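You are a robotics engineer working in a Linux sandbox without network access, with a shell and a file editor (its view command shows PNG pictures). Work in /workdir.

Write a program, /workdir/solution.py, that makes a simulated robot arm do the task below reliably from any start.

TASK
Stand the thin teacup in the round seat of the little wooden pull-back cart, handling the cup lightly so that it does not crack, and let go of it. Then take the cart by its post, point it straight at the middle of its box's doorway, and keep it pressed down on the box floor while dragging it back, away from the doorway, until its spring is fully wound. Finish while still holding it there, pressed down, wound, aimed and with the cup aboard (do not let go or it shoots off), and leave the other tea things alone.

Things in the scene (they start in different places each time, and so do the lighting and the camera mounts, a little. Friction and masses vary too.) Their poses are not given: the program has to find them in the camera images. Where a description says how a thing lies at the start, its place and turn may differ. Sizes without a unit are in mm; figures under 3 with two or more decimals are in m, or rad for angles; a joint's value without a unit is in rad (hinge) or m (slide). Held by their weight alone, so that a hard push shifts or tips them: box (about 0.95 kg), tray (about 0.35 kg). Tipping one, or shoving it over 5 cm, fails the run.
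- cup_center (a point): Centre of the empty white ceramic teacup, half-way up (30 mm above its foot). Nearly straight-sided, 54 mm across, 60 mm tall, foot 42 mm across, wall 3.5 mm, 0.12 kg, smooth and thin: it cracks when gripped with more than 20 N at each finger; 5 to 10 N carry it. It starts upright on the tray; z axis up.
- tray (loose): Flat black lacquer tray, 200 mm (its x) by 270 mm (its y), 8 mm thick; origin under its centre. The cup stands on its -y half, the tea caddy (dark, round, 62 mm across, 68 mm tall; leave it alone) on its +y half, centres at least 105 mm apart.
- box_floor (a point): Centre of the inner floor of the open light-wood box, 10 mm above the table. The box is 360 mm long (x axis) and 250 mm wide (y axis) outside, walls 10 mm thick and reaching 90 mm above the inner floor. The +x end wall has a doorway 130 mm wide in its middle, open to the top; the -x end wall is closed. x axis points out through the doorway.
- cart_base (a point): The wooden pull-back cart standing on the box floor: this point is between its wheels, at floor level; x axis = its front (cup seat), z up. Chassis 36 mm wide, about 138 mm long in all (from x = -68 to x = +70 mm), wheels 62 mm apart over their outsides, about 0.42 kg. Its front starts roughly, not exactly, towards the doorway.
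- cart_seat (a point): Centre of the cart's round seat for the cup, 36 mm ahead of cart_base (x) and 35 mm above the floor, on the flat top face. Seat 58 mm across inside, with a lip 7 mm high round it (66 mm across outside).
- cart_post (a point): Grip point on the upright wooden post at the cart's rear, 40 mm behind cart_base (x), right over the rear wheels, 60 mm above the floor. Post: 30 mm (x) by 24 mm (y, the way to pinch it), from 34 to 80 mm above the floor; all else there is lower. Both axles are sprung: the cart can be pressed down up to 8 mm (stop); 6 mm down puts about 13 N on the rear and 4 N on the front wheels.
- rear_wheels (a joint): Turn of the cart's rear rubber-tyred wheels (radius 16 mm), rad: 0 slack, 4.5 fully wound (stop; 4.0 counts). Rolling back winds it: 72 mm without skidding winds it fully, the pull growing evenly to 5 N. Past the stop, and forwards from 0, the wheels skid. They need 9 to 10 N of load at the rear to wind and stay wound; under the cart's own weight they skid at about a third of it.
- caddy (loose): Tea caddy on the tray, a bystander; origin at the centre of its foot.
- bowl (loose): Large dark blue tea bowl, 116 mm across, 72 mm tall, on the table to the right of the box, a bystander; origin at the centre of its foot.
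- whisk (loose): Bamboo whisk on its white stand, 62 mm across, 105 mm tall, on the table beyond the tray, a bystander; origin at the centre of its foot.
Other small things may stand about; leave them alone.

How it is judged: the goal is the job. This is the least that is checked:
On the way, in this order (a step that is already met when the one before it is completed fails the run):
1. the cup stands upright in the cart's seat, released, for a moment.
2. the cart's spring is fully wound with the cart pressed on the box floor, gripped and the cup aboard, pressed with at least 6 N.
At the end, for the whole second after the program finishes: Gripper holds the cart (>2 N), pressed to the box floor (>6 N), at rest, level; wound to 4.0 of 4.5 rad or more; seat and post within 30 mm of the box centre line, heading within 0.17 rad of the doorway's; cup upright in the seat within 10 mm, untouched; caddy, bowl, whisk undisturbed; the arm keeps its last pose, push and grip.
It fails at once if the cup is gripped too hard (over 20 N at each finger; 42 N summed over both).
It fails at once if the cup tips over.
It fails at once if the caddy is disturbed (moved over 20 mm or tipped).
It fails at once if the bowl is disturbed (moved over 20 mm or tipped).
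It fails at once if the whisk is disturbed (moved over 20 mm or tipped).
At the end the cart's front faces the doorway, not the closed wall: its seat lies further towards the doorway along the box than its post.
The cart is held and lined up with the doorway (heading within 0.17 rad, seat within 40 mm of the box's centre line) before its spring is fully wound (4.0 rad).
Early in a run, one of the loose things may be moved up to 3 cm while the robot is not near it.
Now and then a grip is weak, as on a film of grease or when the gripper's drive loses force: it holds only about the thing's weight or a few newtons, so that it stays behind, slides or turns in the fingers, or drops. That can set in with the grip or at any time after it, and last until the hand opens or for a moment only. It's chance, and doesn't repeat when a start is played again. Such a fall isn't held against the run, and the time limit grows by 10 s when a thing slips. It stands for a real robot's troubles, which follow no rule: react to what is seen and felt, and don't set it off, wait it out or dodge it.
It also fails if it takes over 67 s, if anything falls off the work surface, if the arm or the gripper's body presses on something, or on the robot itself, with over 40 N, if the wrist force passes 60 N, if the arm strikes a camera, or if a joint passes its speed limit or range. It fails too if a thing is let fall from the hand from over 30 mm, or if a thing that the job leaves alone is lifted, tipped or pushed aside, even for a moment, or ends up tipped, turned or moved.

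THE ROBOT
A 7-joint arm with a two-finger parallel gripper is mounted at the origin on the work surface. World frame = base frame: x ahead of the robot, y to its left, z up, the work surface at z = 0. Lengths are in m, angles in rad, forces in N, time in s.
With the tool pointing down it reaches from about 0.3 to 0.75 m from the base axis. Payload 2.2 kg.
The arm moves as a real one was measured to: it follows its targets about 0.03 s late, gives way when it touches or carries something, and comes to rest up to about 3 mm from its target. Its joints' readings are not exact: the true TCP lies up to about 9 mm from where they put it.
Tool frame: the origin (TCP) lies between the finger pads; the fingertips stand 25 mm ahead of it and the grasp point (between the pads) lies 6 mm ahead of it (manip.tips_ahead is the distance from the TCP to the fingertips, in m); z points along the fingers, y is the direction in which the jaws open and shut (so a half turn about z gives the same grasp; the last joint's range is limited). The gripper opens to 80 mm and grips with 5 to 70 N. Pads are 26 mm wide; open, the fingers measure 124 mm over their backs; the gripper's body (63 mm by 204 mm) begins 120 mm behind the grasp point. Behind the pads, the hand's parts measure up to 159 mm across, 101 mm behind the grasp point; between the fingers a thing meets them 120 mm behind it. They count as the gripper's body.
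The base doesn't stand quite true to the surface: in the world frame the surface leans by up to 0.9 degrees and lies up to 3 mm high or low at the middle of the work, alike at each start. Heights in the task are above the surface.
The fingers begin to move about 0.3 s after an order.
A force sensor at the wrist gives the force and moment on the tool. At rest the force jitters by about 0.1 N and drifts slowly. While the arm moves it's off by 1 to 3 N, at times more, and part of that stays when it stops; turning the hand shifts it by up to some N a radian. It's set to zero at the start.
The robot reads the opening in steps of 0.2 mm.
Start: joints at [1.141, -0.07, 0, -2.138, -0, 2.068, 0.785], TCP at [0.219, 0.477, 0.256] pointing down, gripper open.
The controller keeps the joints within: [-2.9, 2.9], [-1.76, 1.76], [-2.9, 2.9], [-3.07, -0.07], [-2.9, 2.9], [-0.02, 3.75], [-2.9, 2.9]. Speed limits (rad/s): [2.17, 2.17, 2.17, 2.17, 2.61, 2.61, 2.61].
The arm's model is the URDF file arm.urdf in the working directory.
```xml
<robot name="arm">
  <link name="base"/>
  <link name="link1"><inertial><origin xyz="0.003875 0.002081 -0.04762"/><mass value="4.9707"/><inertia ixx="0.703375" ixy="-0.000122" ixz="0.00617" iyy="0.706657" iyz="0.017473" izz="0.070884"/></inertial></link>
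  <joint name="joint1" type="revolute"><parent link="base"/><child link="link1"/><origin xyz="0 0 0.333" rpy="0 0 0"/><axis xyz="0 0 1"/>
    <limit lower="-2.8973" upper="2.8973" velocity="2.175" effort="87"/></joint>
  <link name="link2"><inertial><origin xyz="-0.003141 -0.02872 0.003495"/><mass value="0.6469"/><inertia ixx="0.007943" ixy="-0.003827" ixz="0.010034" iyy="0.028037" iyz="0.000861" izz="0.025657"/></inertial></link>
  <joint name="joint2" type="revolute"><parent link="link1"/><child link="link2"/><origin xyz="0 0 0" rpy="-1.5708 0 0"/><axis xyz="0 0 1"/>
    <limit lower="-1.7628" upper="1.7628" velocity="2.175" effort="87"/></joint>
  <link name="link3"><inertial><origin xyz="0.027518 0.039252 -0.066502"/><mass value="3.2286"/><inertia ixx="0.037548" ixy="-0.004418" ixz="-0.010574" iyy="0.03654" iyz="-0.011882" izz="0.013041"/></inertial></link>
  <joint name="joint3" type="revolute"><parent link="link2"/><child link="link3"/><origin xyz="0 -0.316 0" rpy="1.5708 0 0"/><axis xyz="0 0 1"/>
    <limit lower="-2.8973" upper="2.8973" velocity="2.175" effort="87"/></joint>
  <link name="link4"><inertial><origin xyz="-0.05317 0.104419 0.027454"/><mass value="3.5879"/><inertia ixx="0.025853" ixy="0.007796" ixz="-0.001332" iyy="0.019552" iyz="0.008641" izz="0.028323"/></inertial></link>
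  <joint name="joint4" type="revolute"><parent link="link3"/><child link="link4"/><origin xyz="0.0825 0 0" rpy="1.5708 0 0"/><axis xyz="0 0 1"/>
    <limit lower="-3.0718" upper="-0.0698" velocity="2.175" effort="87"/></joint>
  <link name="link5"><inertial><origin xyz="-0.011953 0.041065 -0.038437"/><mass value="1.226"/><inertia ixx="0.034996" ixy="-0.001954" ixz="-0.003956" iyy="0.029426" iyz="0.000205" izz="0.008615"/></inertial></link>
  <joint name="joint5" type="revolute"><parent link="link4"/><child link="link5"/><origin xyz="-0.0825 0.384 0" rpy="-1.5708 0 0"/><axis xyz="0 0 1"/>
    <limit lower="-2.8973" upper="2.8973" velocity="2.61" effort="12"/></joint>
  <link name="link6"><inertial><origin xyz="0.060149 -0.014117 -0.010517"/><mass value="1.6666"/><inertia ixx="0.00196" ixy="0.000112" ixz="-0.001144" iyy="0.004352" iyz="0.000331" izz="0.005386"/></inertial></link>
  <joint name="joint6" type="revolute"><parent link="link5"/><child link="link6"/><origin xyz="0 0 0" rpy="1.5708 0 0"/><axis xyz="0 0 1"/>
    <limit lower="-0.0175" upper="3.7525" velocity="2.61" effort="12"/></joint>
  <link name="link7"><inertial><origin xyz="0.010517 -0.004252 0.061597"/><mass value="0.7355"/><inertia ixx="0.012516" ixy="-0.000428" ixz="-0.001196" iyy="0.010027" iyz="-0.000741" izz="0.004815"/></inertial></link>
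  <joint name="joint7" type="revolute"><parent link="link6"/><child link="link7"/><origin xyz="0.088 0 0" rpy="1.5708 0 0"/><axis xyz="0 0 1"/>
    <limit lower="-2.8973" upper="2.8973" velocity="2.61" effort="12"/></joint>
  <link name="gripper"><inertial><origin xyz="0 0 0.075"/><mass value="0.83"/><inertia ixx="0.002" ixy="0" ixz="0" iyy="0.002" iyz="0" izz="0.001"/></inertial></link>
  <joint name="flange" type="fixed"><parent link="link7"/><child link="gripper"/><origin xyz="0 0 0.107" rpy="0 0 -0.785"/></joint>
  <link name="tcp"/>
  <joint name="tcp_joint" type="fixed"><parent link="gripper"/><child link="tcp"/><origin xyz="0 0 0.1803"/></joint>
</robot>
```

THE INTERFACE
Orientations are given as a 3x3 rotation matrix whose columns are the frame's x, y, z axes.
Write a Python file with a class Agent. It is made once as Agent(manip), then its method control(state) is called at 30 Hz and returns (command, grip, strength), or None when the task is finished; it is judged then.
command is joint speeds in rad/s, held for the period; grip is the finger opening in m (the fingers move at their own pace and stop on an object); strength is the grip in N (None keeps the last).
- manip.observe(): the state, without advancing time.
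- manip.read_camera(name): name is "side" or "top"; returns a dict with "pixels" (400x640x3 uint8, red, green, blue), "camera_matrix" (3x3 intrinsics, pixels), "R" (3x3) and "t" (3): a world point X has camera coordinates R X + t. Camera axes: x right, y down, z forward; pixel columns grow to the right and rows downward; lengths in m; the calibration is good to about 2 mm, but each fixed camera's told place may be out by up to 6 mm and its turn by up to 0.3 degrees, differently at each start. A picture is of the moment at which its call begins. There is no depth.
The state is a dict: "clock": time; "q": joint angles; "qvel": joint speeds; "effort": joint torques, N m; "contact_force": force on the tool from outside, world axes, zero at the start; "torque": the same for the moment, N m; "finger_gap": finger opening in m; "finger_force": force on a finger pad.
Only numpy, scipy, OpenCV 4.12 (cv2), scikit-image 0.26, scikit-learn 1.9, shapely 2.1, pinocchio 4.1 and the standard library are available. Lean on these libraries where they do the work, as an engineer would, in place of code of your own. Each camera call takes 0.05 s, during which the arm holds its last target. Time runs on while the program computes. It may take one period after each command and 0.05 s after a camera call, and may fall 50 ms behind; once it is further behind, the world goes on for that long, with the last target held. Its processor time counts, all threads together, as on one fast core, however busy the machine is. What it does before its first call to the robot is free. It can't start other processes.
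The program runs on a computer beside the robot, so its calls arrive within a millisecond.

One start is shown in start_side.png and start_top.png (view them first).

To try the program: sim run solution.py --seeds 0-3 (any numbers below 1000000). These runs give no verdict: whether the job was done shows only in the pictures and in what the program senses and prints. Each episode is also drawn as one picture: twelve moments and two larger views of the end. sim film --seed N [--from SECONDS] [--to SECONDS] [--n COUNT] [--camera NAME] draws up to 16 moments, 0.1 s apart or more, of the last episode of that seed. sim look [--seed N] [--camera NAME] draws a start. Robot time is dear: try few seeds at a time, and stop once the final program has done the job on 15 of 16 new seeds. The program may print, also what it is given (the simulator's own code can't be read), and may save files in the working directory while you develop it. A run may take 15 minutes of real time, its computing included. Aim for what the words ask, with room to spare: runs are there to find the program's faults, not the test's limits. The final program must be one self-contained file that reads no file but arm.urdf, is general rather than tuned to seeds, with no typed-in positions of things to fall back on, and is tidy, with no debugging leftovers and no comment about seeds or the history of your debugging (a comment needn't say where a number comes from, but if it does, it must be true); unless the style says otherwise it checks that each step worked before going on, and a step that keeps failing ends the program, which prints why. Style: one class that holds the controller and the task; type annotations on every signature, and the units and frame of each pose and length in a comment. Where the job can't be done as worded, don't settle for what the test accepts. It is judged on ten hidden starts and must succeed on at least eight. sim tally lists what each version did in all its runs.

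View /workdir/start_side.png

View /workdir/start_top.png

```bash
cd /workdir; ls -la; sim --help; sim run --help; sim look --help; sim film --help; nproc; python3 -V
```

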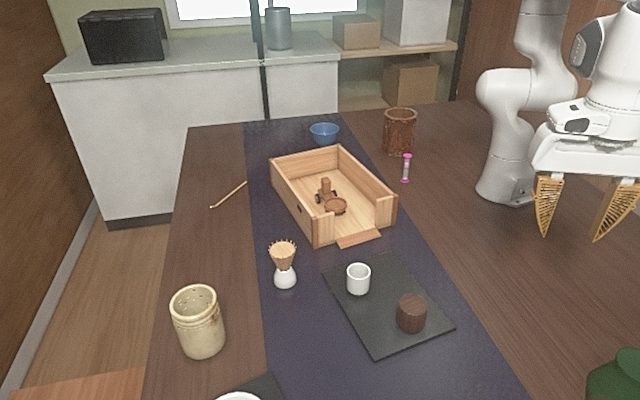

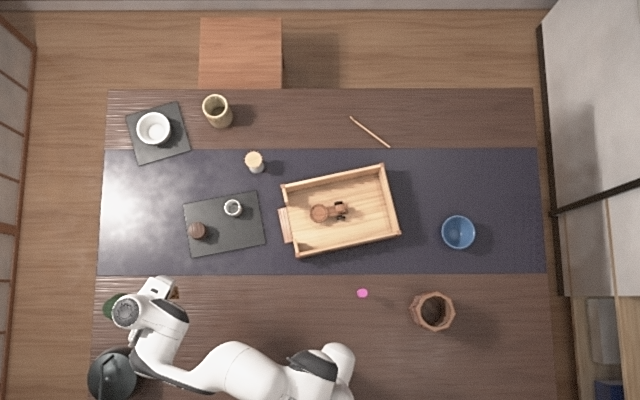

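```text
total 748
drwxr-xr-x  3 agent agent   4096 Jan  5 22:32 .
drwxr-xr-x 23 root  root    4096 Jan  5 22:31 ..
-rw-r--r--  1 agent agent   3568 Jan  1  1970 arm.urdf
drwxr-xr-x  2 agent agent   4096 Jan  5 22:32 pics
-rw-r--r--  1 agent agent 388411 Jan  1  1970 start_side.png
-rw-r--r--  1 agent agent 360243 Jan  1  1970 start_top.png
usage: sim [-h] {run,look,film,tally} ...

positional arguments:
  {run,look,film,tally}

options:
  -h, --help            show this help message and exit
usage: sim run [-h] [--seeds SEEDS] [--film] program

positional arguments:
  program

options:
  -h, --help     show this help message and exit
  --seeds SEEDS
  --film
usage: sim look [-h] [--seed SEED] [--camera CAMERA]

options:
  -h, --help       show this help message and exit
  --seed SEED
  --camera CAMERA
usage: sim film [-h] [--seed SEED] [--from START] [--to STOP] [--n N]
                [--camera CAMERA]

options:
  -h, --help       show this help message and exit
  --seed SEED
  --from START
  --to STOP
  --n N
  --camera CAMERA
4
Python 3.13.15
```

```bash
cd /workdir; mkdir -p data; cat > grab.py <<'E'
import numpy as np, pickle, time, os
class Agent:
    def __init__(s, m):
        s.m=m
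    def control(s, st):
        d={n:[s.m.read_camera(n) for _ in range(3)] for n in ("top","side")}
        d['st']=st
        k=len(os.listdir('data'))
        pickle.dump(d,open(f'data/g{time.time_ns()}.pkl','wb'))
        print(st, [a for a in dir(s.m) if a[0]!='_'], s.m.tips_ahead)
        for n in ("top","side"):
            c=d[n][0]; print(c.keys(), c['camera_matrix'], c['R'], -np.array(c['R']).T@c['t'])
        return None
E
time sim run grab.py --seeds 0-1; ls data pics; sim look --seed 2; sim tally
```

```text
seed 0: ran (1.6 s)
  peaks (forces smoothed over 0.04 s; joint_speed as a share of its limit): {'wrist_N': 0.03, 'joint_speed': 0.0}
  printed:
    {'clock': 0.0, 'q': array([ 1.14099691e+00, -7.12415388e-02,  8.64026313e-07, -2.14027486e+00,
           -4.63539821e-06,  2.06771062e+00,  7.85001977e-01]), 'qvel': array([-0.00131897, -0.00073268, -0.00122159,  0.0001001 ,  0.00087466,
            0.00187201,  0.00011189]), 'effort': array([ -0.4375636 , -27.97146439,  -0.51154532,  23.33700585,
             0.54483927,   2.62214052,  -0.07220327]), 'contact_force': array([0., 0., 0.]), 'torque': array([-0.00140202, -0.00090688, -0.00210886]), 'finger_force': 0.0, 'finger_gap': 0.080524} ['PlanningError', 'observe', 'read_camera', 'tips_ahead'] 0.025
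    dict_keys(['pixels', 'camera_matrix', 'R', 't']) [[548.49838381   0.         319.8487948 ]
     [  0.         548.49838381 197.78592897]
     [  0.           0.           1.        ]] [[-0.00733608 -0.99996149 -0.00481698]
     [-0.98701852  0.00801383 -0.1604064 ]
     [ 0.16043882  0.00357769 -0.9870393 ]] [ 0.29072827 -0.01284321  1.93223467]
    dict_keys(['pixels', 'camera_matrix', 'R', 't']) [[398.98547544   0.         320.94533462]
     [  0.         398.98547544 194.07706771]
     [  0.           0.           1.        ]] [[-0.98064681  0.19297917  0.03302827]
     [ 0.07885432  0.54371305 -0.83555856]
     [-0.17920329 -0.81678342 -0.54840772]] [0.80007431 0.9285361  0.69841044]
seed 1: ran (1.6 s)
  peaks (forces smoothed over 0.04 s; joint_speed as a share of its limit): {'wrist_N': 0.03, 'joint_speed': 0.0}
  printed:
    {'clock': 0.0, 'q': array([ 1.14099830e+00, -7.12402707e-02, -1.06560379e-06, -2.14027624e+00,
           -4.24453263e-06,  2.06771428e+00,  7.84999242e-01]), 'qvel': array([-0.00113026, -0.00025343,  0.00124046,  0.00121648,  0.00103664,
            0.00089248,  0.0004816 ]), 'effort': array([ -0.43688784, -27.96643607,  -0.50912802,  23.3429915 ,
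             0.54931843,   2.62407174,  -0.072282  ]), 'contact_force': array([0., 0., 0.]), 'torque': array([ 0.00208104, -0.00476133,  0.00140869]), 'finger_force': 0.0, 'finger_gap': 0.080524} ['PlanningError', 'observe', 'read_camera', 'tips_ahead'] 0.025
    dict_keys(['pixels', 'camera_matrix', 'R', 't']) [[548.49838381   0.         319.8487948 ]
     [  0.         548.49838381 197.78592897]
     [  0.           0.           1.        ]] [[-0.02031943 -0.99974525 -0.00982595]
     [-0.98622104  0.02165652 -0.16400934]
     [ 0.16418035  0.00635798 -0.98640985]] [ 0.27265332 -0.00270197  1.95426566]
    dict_keys(['pixels', 'camera_matrix', 'R', 't']) [[398.98547544   0.         320.94533462]
     [  0.         398.98547544 194.07706771]
     [  0.           0.           1.        ]] [[-0.97546702  0.22011493 -0.00367522]
     [ 0.12509894  0.54050006 -0.83199155]
     [-0.1811473  -0.81204008 -0.55477613]] [0.79950991 0.94312389 0.71398952]
2 run
data:
g1799188343971560155.pkl
g1799188344143791532.pkl

pics:
picture: /workdir/pics/look_1.png
version 1, grab.py: 2 runs, on seeds 0-1; peak wrist force 0 N, highest fall 0 mm, largest shift of a thing to be left alone 0 mm
The program as it stands hasn't run.

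real	0m5.824s
user	0m0.036s
sys	0m0.008s
```

```bash
cd /workdir; sed -i '/print(st/d; s/print(c.keys(), c\[.camera_matrix.\], c\[.R.\], /print(/' grab.py; sim run grab.py --seeds 2-11 | grep -v peaks; i=0; for f in $(ls data/g*.pkl|sort); do mv $f data/s$i.pkl; i=$((i+1)); done
cat > mont.py <<'E'
import pickle,cv2,numpy as np
for n in ('top','side'):
    ims=[pickle.load(open(f'data/s{i}.pkl','rb'))[n][0]['pixels'][...,::-1] for i in range(12)]
    cv2.imwrite(f'pics/m_{n}.png',np.vstack([np.hstack(ims[i:i+3]) for i in range(0,12,3)]))
E
python3 mont.py
```

View /workdir/pics/m_top.png

View /workdir/pics/m_side.png

```text
seed 2: ran (1.6 s)
  printed:
    [0.28402012 0.01373732 1.96106394]
    [0.79688907 0.94608414 0.73624668]
seed 3: ran (1.6 s)
  printed:
    [ 0.29808004 -0.00225396  1.95946407]
    [0.779634   0.95238578 0.69952792]
seed 4: ran (1.6 s)
  printed:
    [ 0.27521636 -0.01503455  1.9552349 ]
    [0.81501184 0.91478208 0.72794461]
seed 5: ran (1.6 s)
  printed:
    [0.28427226 0.00859552 1.94390959]
    [0.78189714 0.94054983 0.71821979]
seed 6: ran (1.6 s)
  printed:
    [ 0.31117689 -0.01736665  1.94572171]
    [0.80045997 0.93051442 0.71193329]
seed 7: ran (1.6 s)
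  printed:
    [ 0.27149618 -0.01146826  1.93699449]
    [0.78265095 0.92479    0.71837348]
seed 8: ran (1.6 s)
  printed:
    [0.30391346 0.00577196 1.95022604]
    [0.81414643 0.93068561 0.7376836 ]
seed 9: ran (1.6 s)
  printed:
    [ 0.28396599 -0.00309927  1.95813825]
    [0.81351852 0.94495057 0.72097101]
seed 10: ran (1.6 s)
  printed:
    [ 0.3105408  -0.01027684  1.96216313]
    [0.8154869  0.94866021 0.73588436]
seed 11: ran (1.6 s)
  printed:
    [ 0.28064751 -0.01057656  1.96401158]
    [0.80744147 0.9262344  0.7408488 ]
10 run
```

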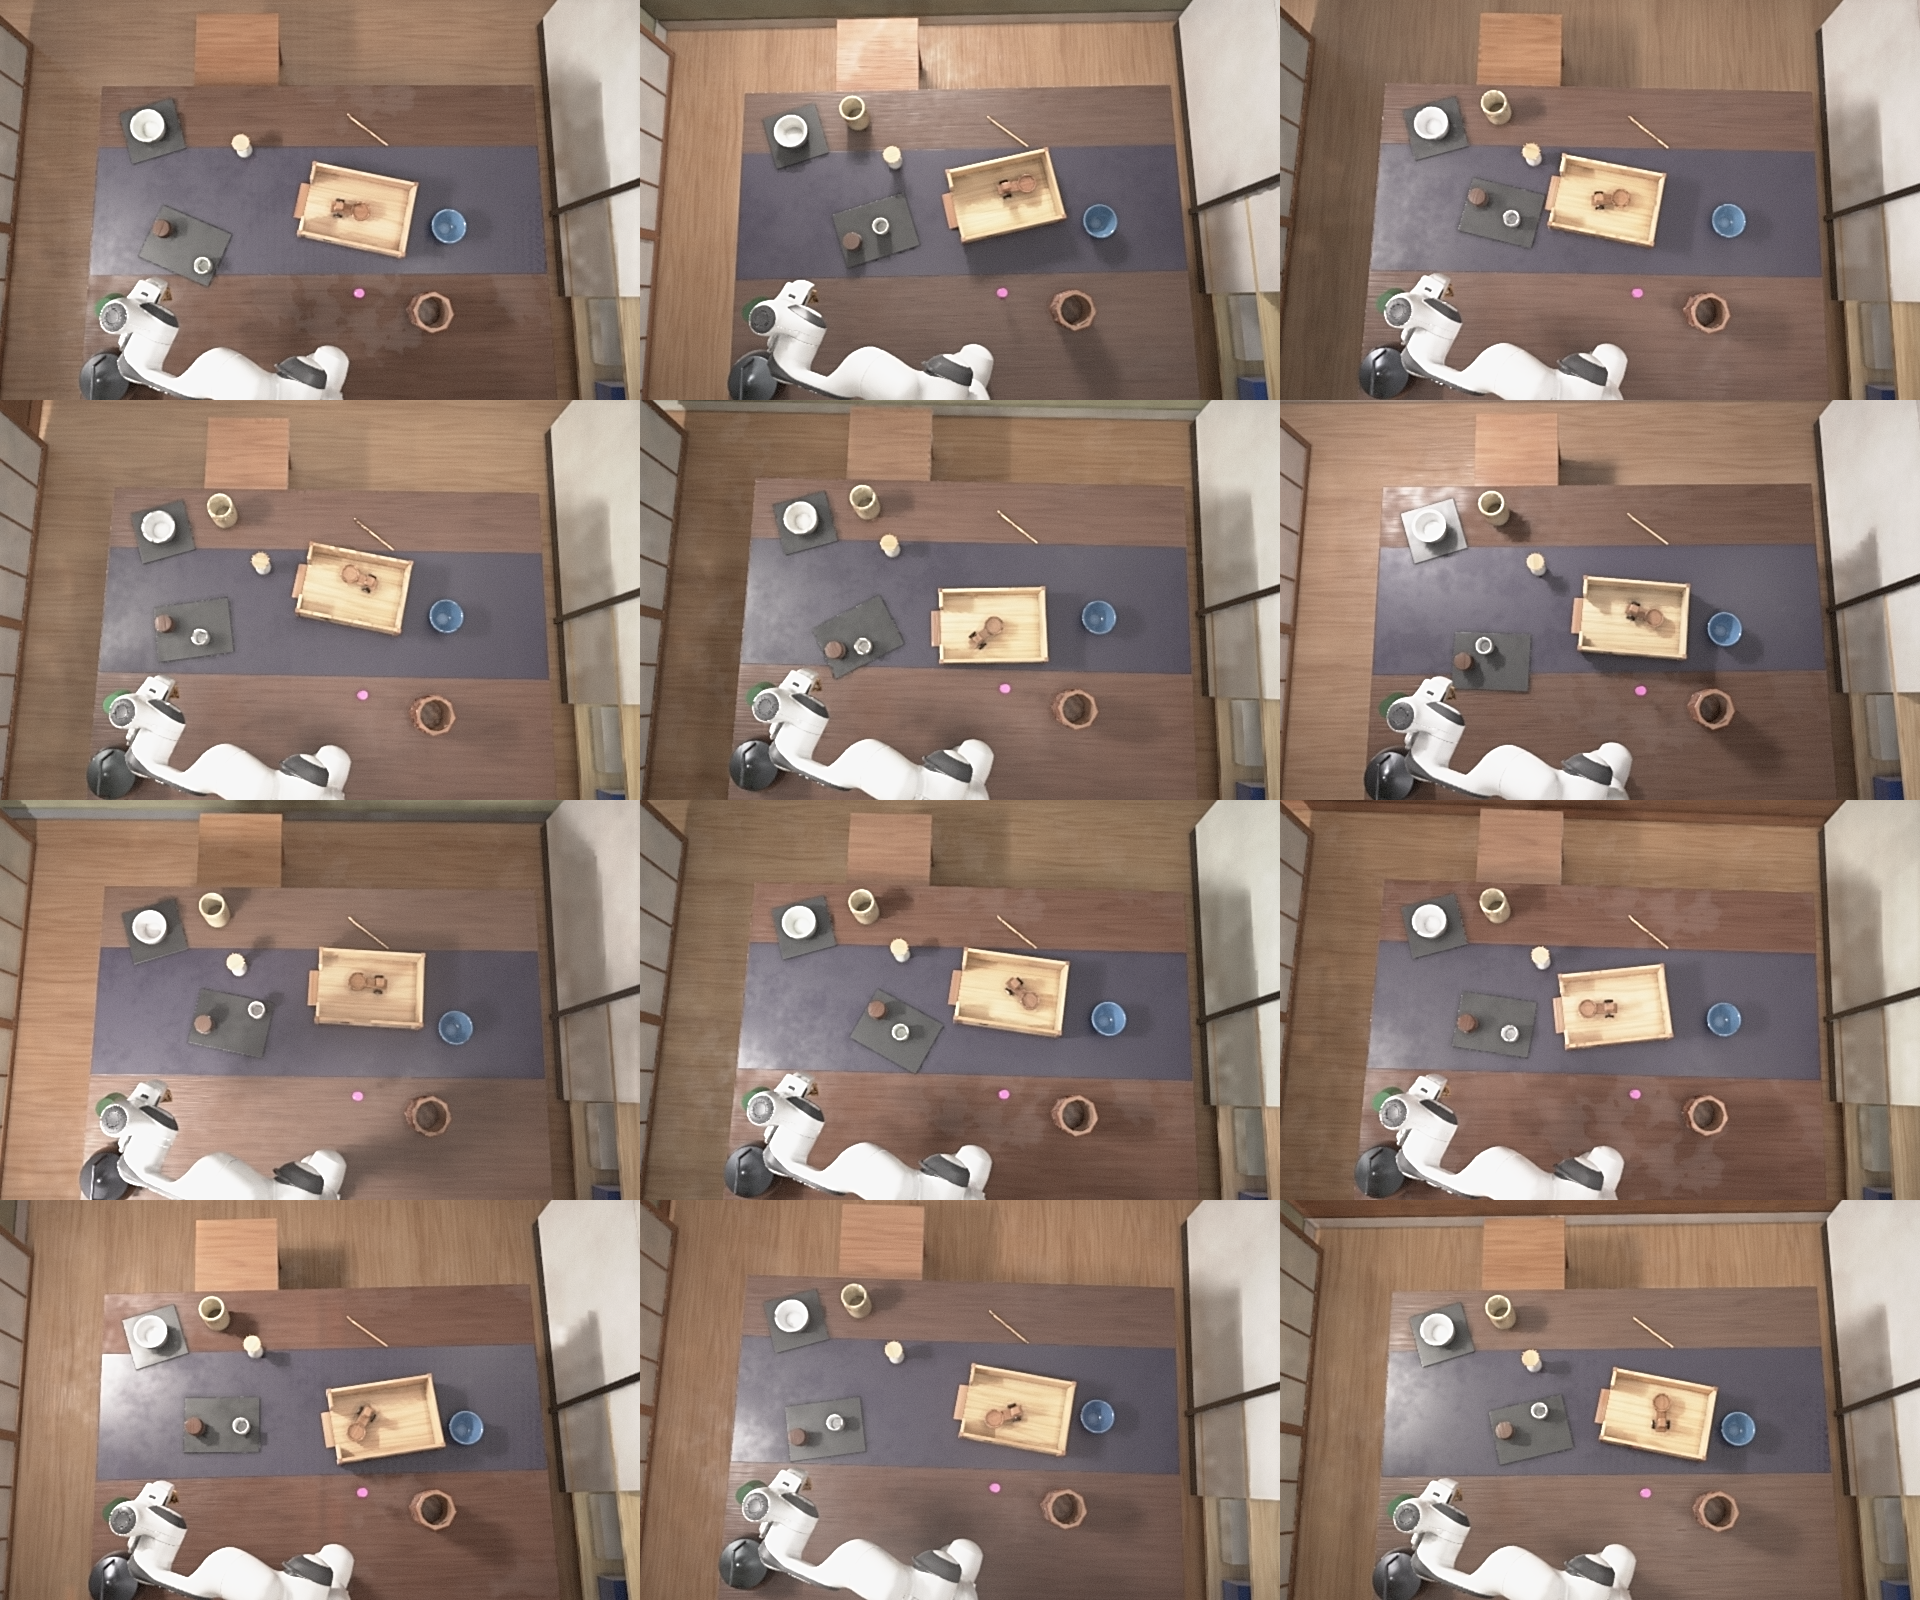

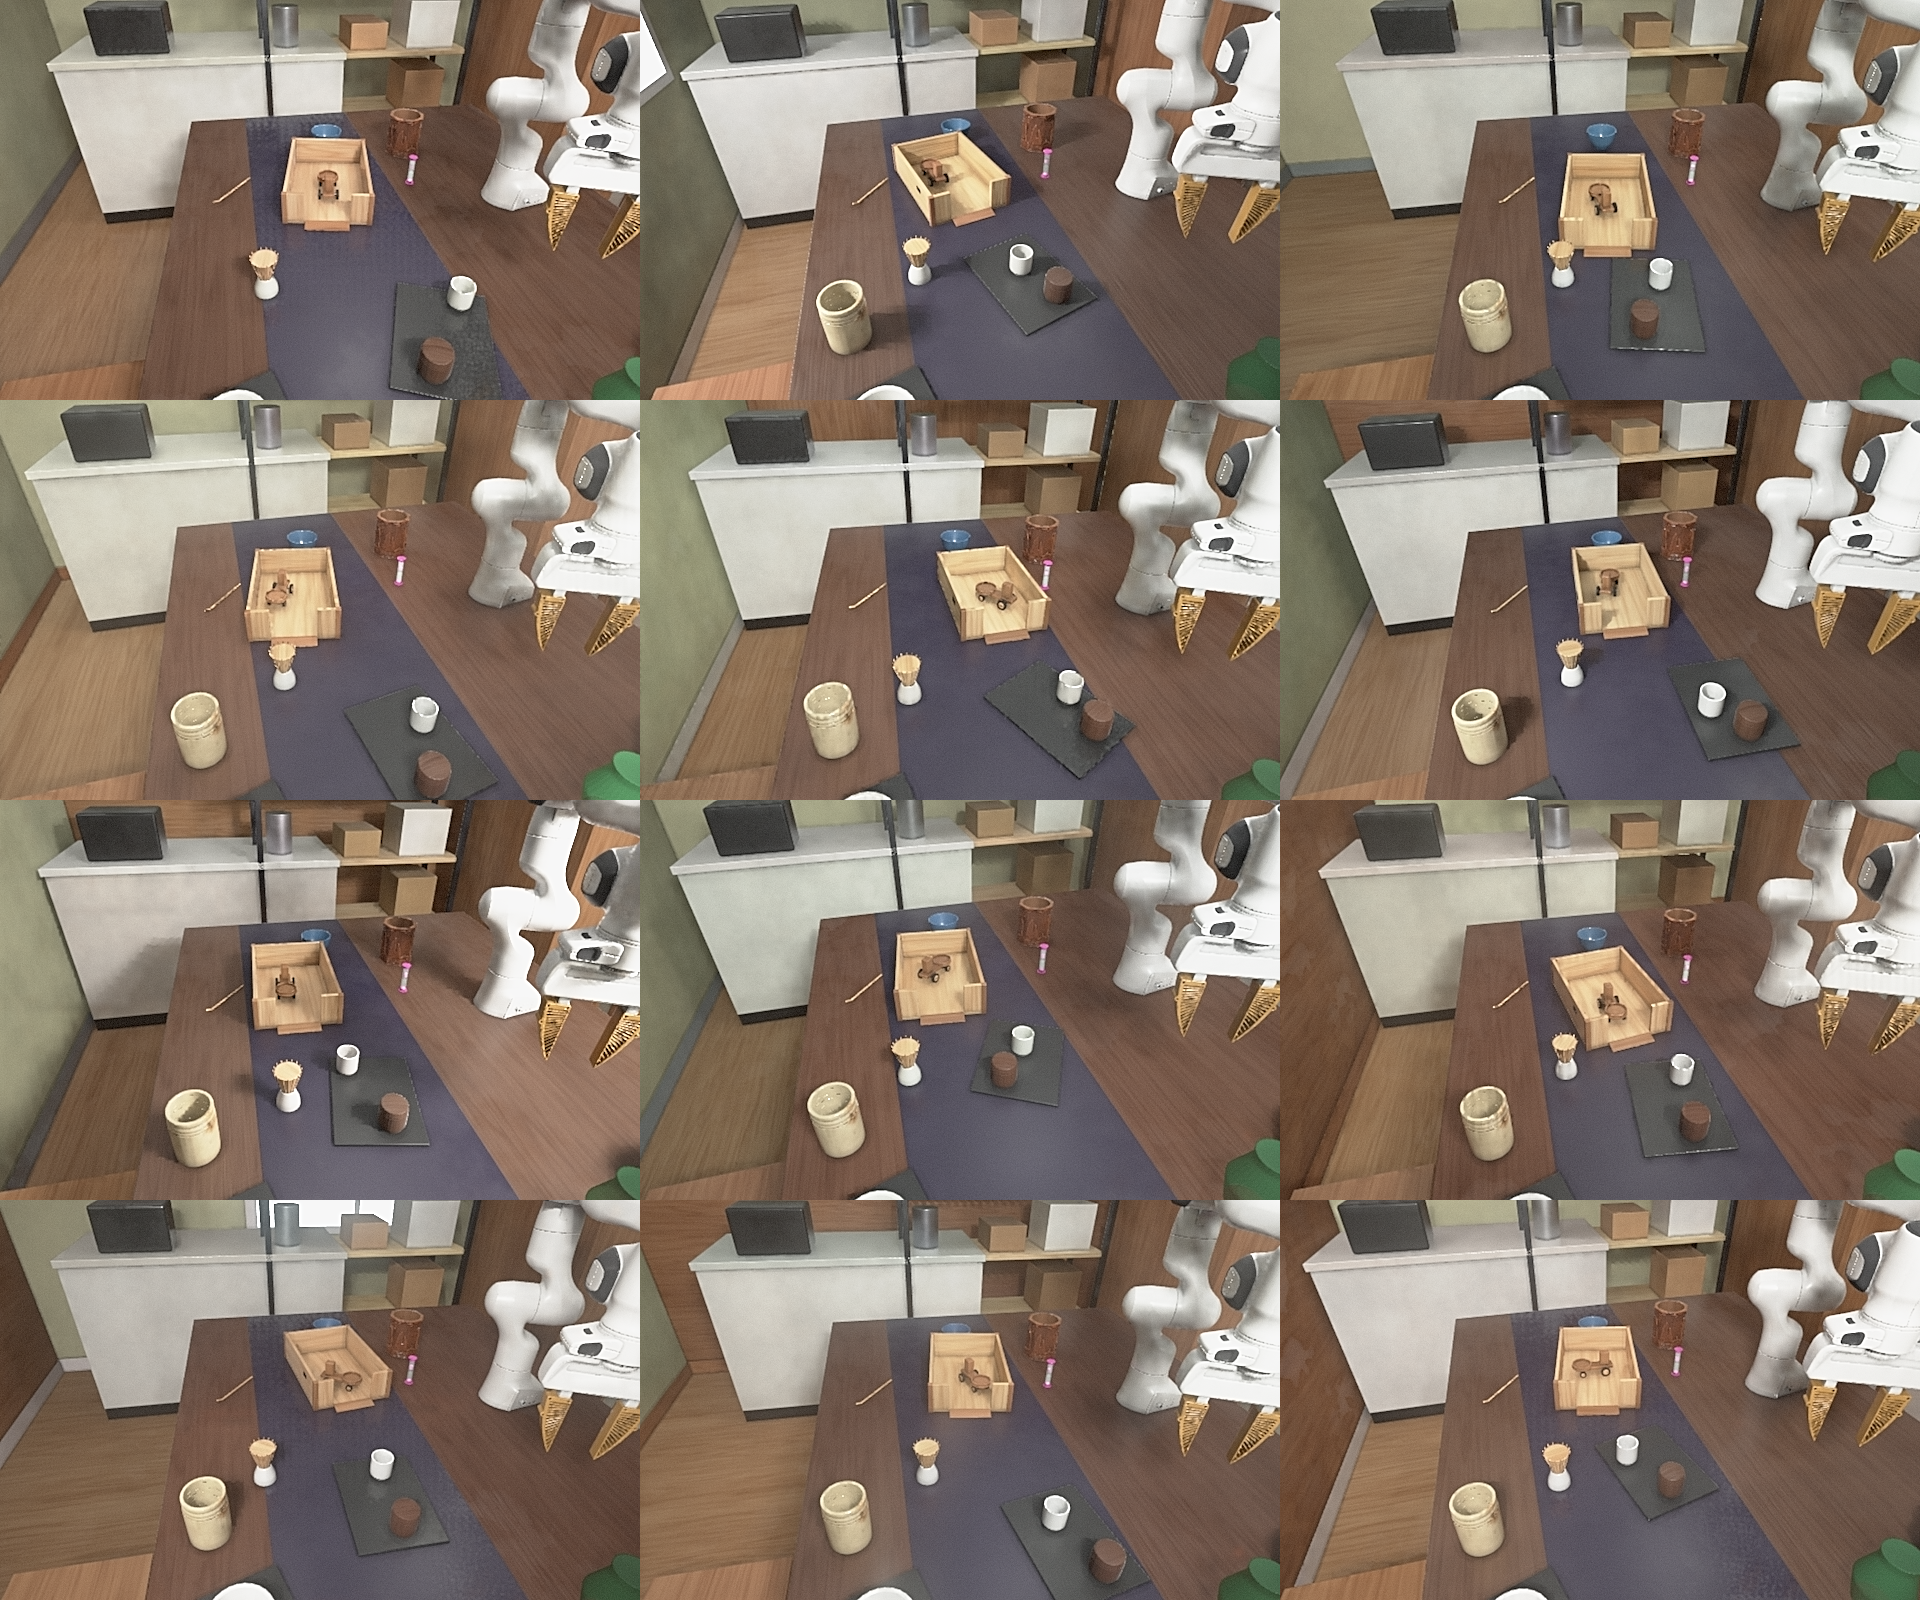

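```bash
cd /workdir; cat > zoom.py <<'E'
import pickle,cv2,numpy as np
D=[pickle.load(open(f'data/s{i}.pkl','rb')) for i in range(12)]
def crop(i,n,x,y,h,s,avg=True):
    im=np.mean([c['pixels'] for c in D[i][n]],0).astype(np.uint8) if avg else D[i][n][0]['pixels']
    return cv2.resize(im[y-h:y+h,x-h:x+h,::-1],(s,s),interpolation=cv2.INTER_CUBIC)
T={0:(350,210),4:(347,232),9:(362,222),11:(381,213)};S={0:(328,186),4:(355,195),9:(341,175),11:(312,165)}
cv2.imwrite('pics/z.png',np.vstack([np.hstack([crop(i,'top',*T[i],30,480) for i in T]),np.hstack([crop(i,'side',*S[i],30,480) for i in T]),
 np.hstack([crop(0,'top',202,265,20,480),crop(0,'side',461,292,30,480),crop(5,'side',580,215,60,480),crop(5,'side',432,298,30,480,False)])]))
cv2.imwrite('pics/z2.png',np.vstack([np.hstack([crop(4,'top',352,225,70,900),crop(4,'side',352,195,70,900)]),np.hstack([crop(1,'top',365,197,70,900),crop(1,'side',312,180,70,900)])]))
for n in('top','side'):
  a=[c['pixels'].astype(float) for c in D[0][n]];print(np.std(a[0]-a[1]),np.std(a[1]-a[2]))
E
python3 zoom.py
```

View /workdir/pics/z.png

View /workdir/pics/z2.png

```text
3.3878532456629973 3.3916017979732462
4.288259618723521 4.276884215435668
```

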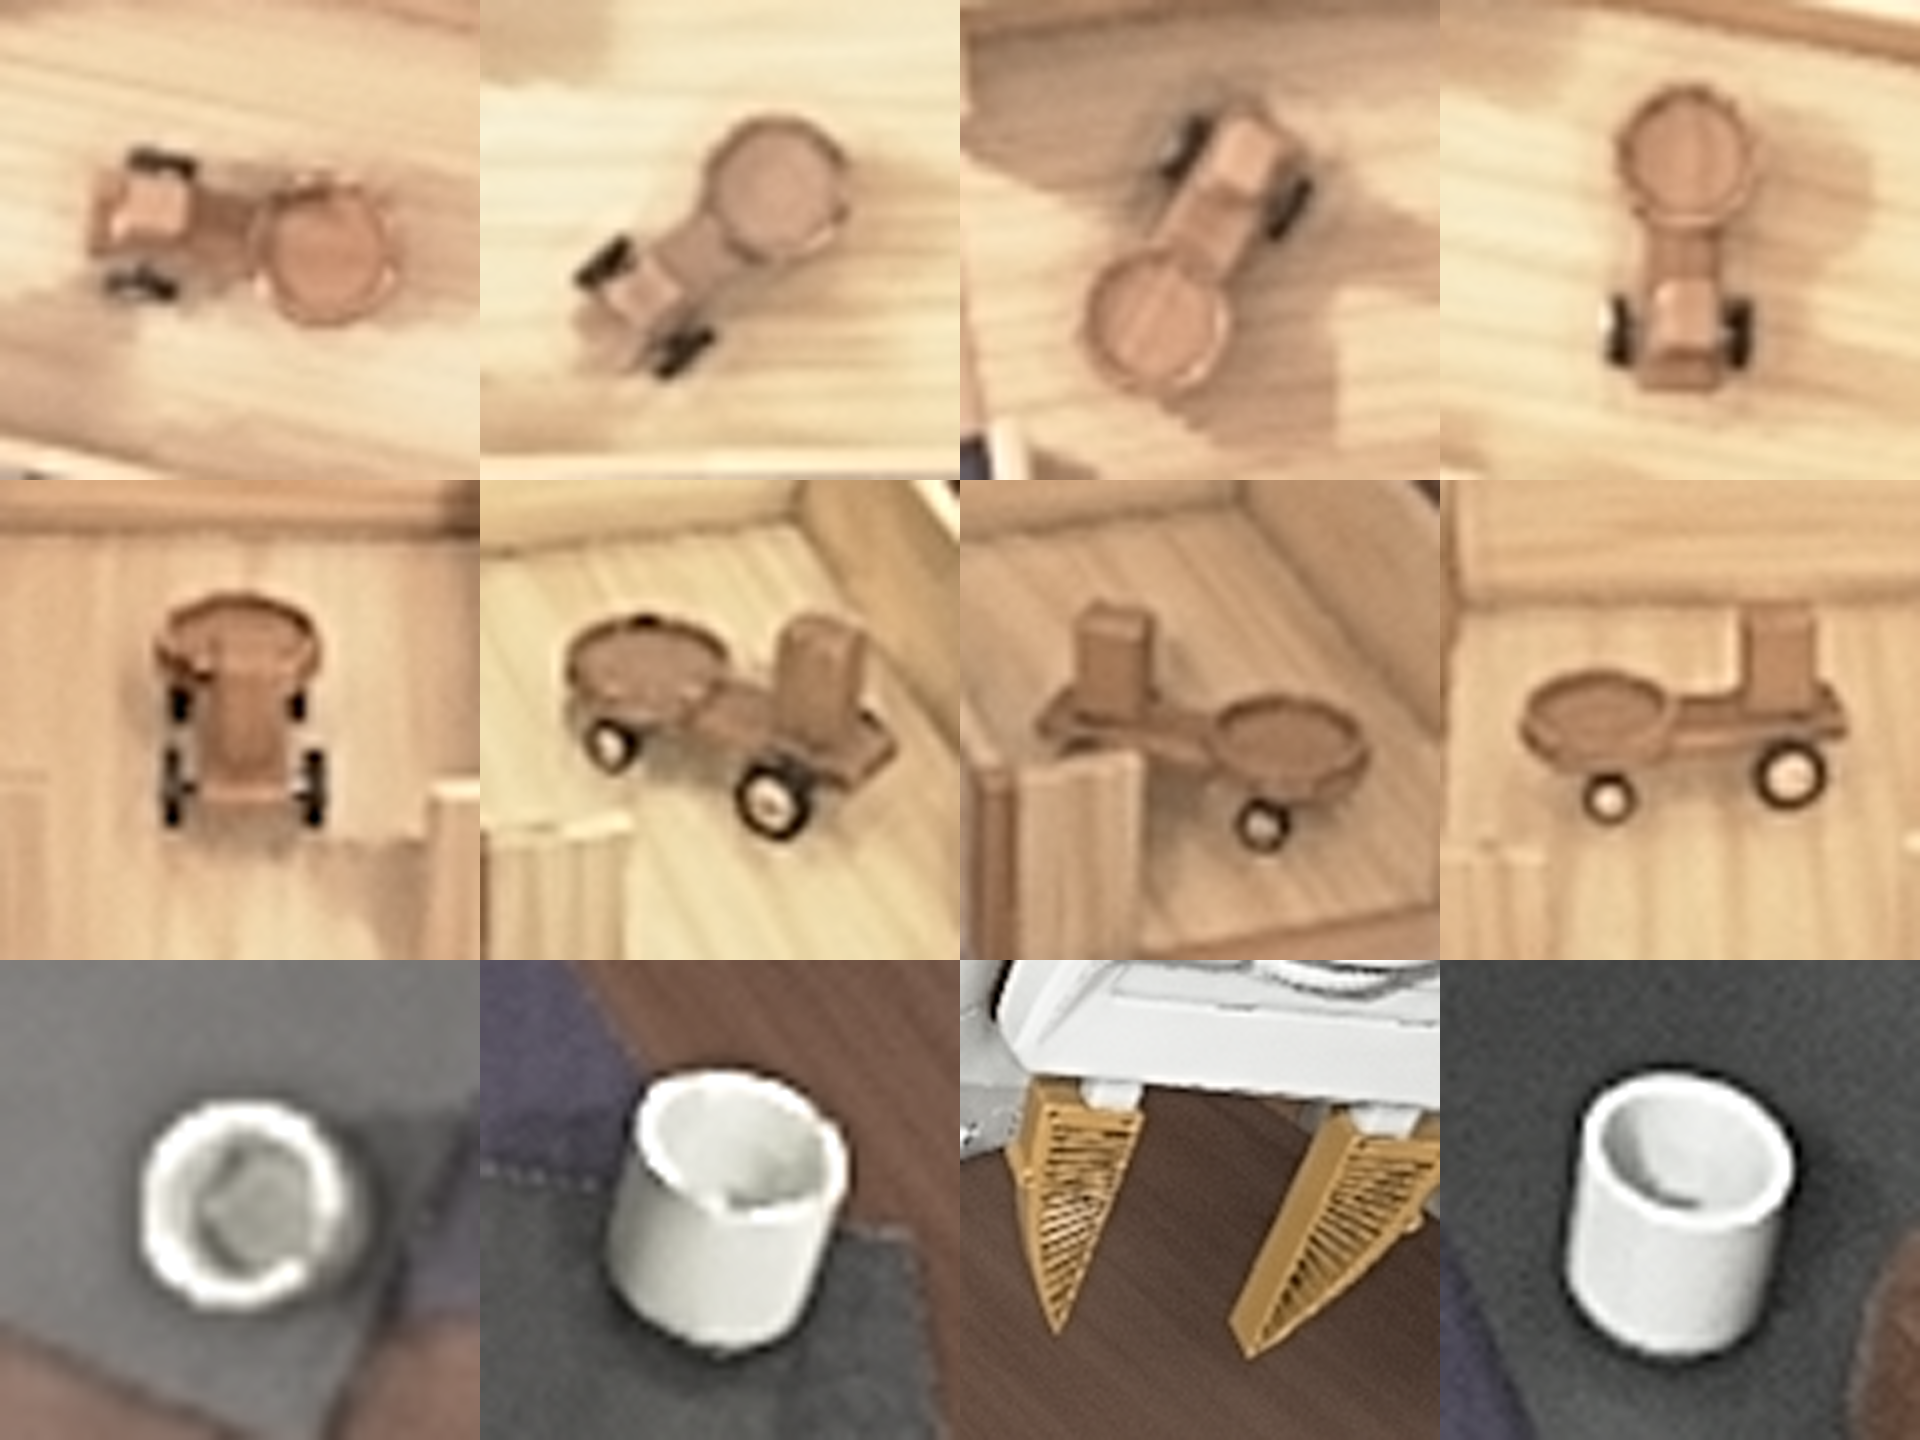

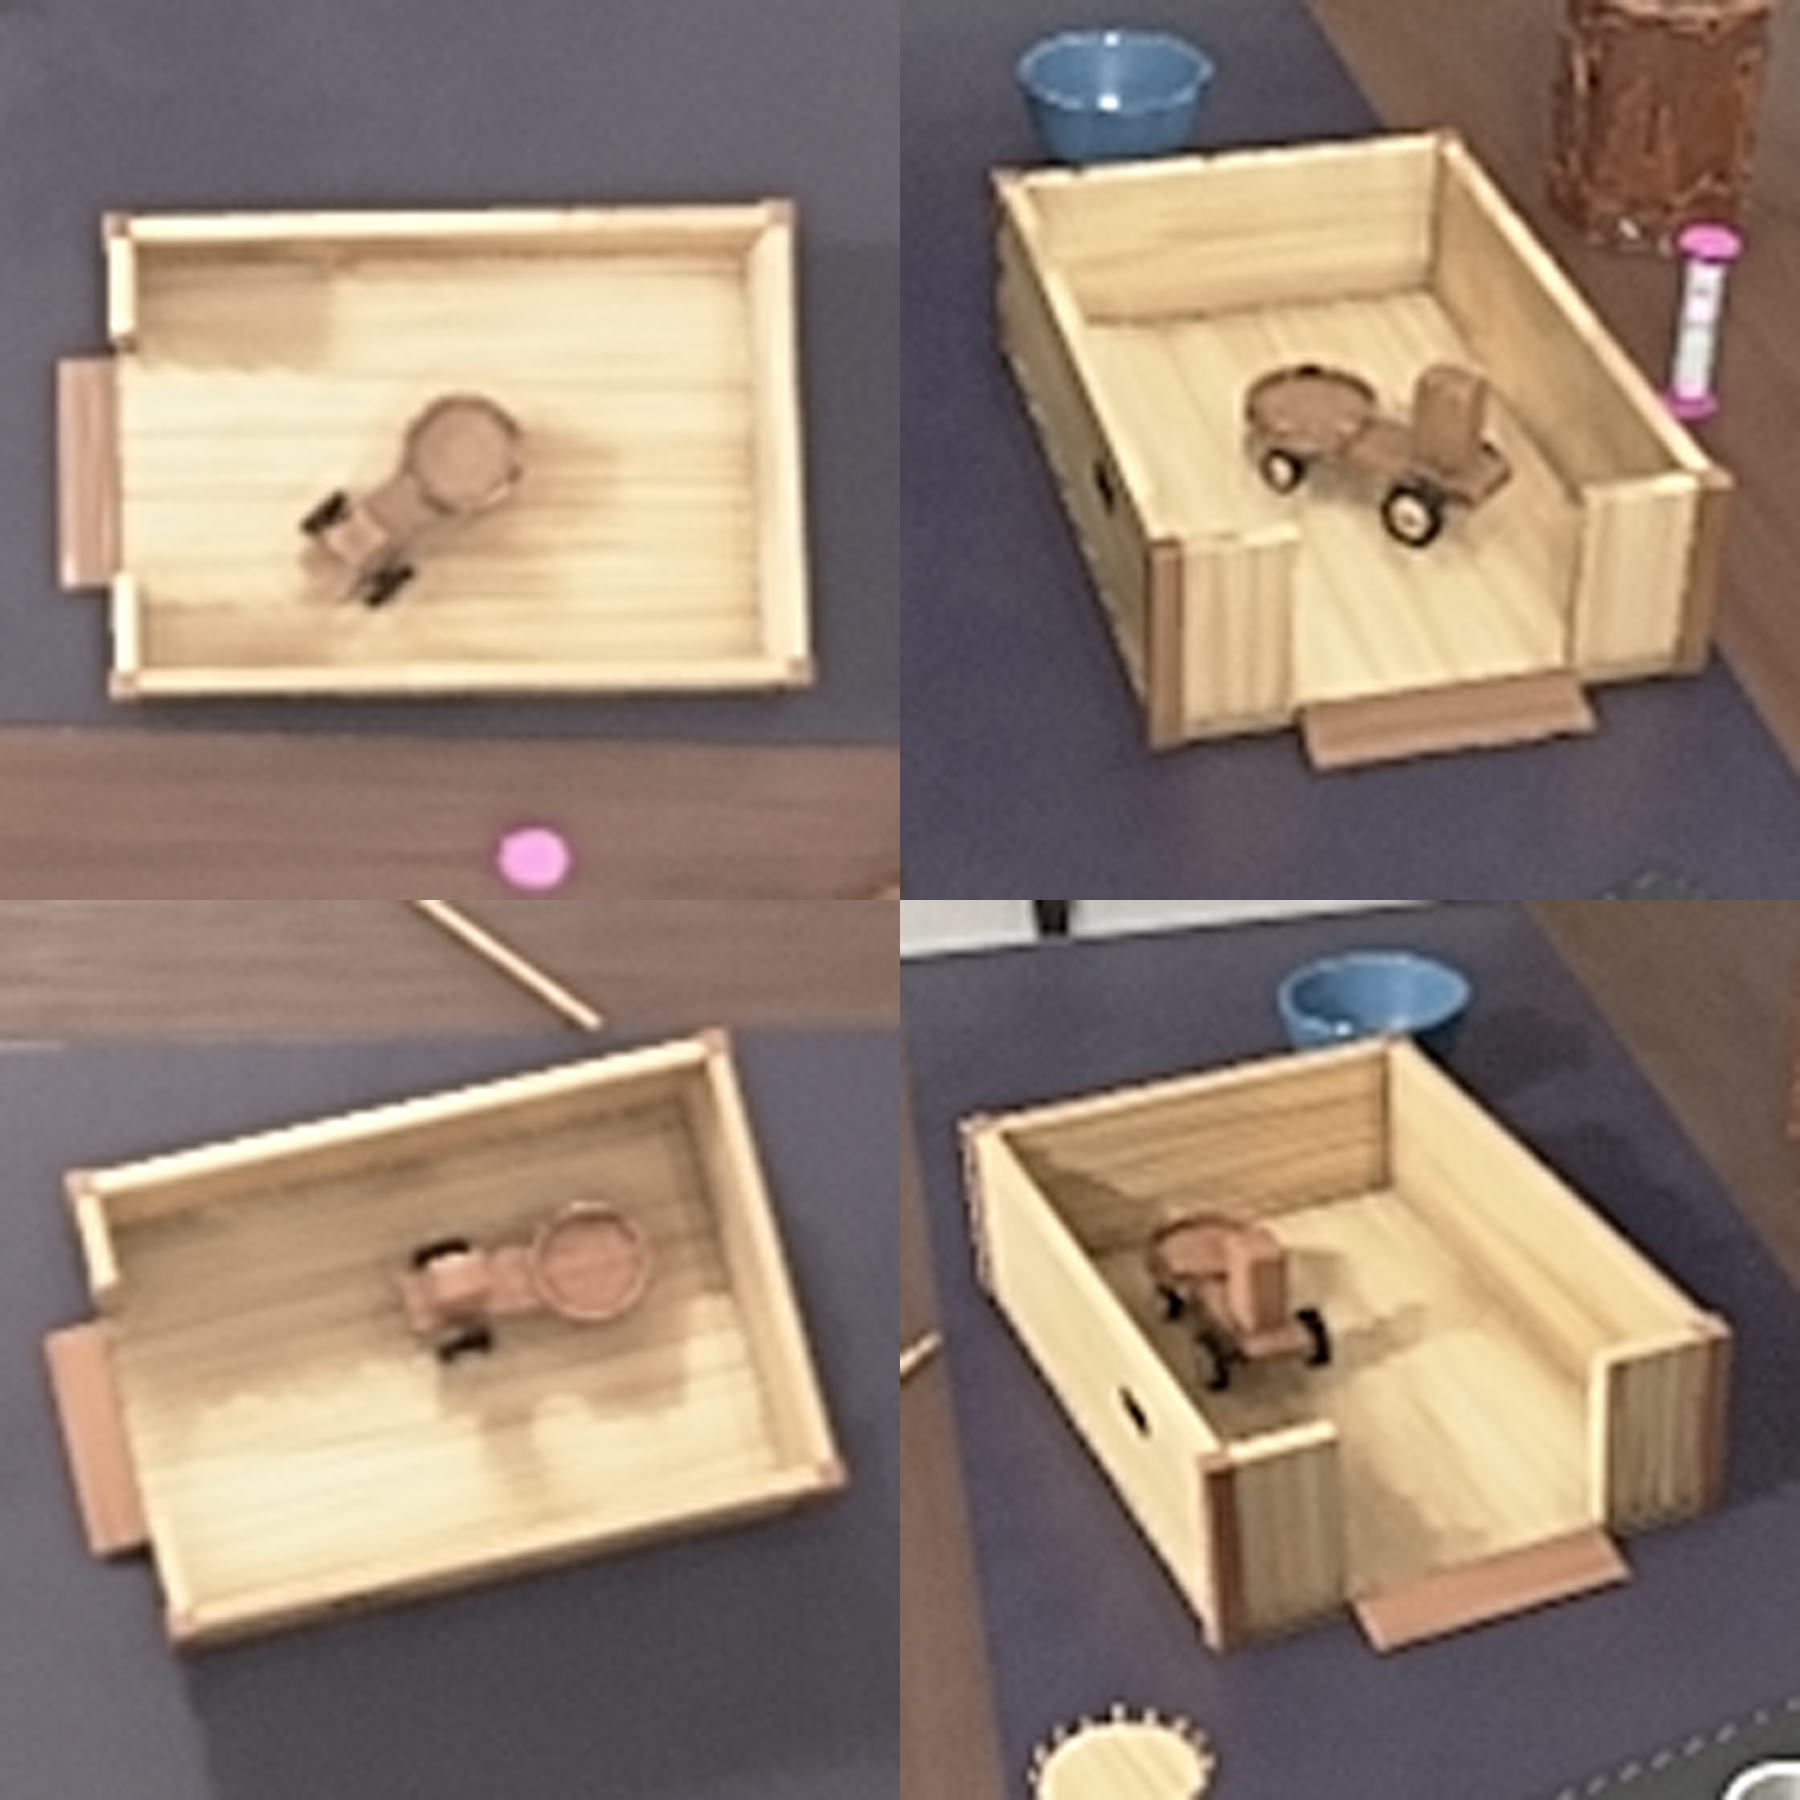

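```bash
cd /workdir; cat > feat.py <<'E'
import pickle,cv2,numpy as np
rows=[]
for i,n in((0,'top'),(1,'top'),(9,'top'),(9,'side'),(1,'side'),(6,'side')):
    im=pickle.load(open(f'data/s{i}.pkl','rb'))[n][0]['pixels']
    im=(im[130:320,130:450] if n=='top' else im[120:310,270:590]); f=im.astype(np.float32)+8
    r,g,b=f.transpose(2,0,1)
    fs=[(np.log(r/g)-0.6*np.log(g/b))/0.4,(r-b)/100,np.log(g/b)/1.0,(b-1.5*np.abs(r-b))/255, (np.log(r/g)-np.log(g/b)+.2)/0.5]
    rows.append(np.hstack([im[...,::-1]]+[np.repeat(np.clip(x*255,0,255).astype(np.uint8)[...,None],3,2) for x in fs]))
cv2.imwrite('pics/z.png',np.vstack(rows))
E
python3 feat.py
```

View /workdir/pics/z.png

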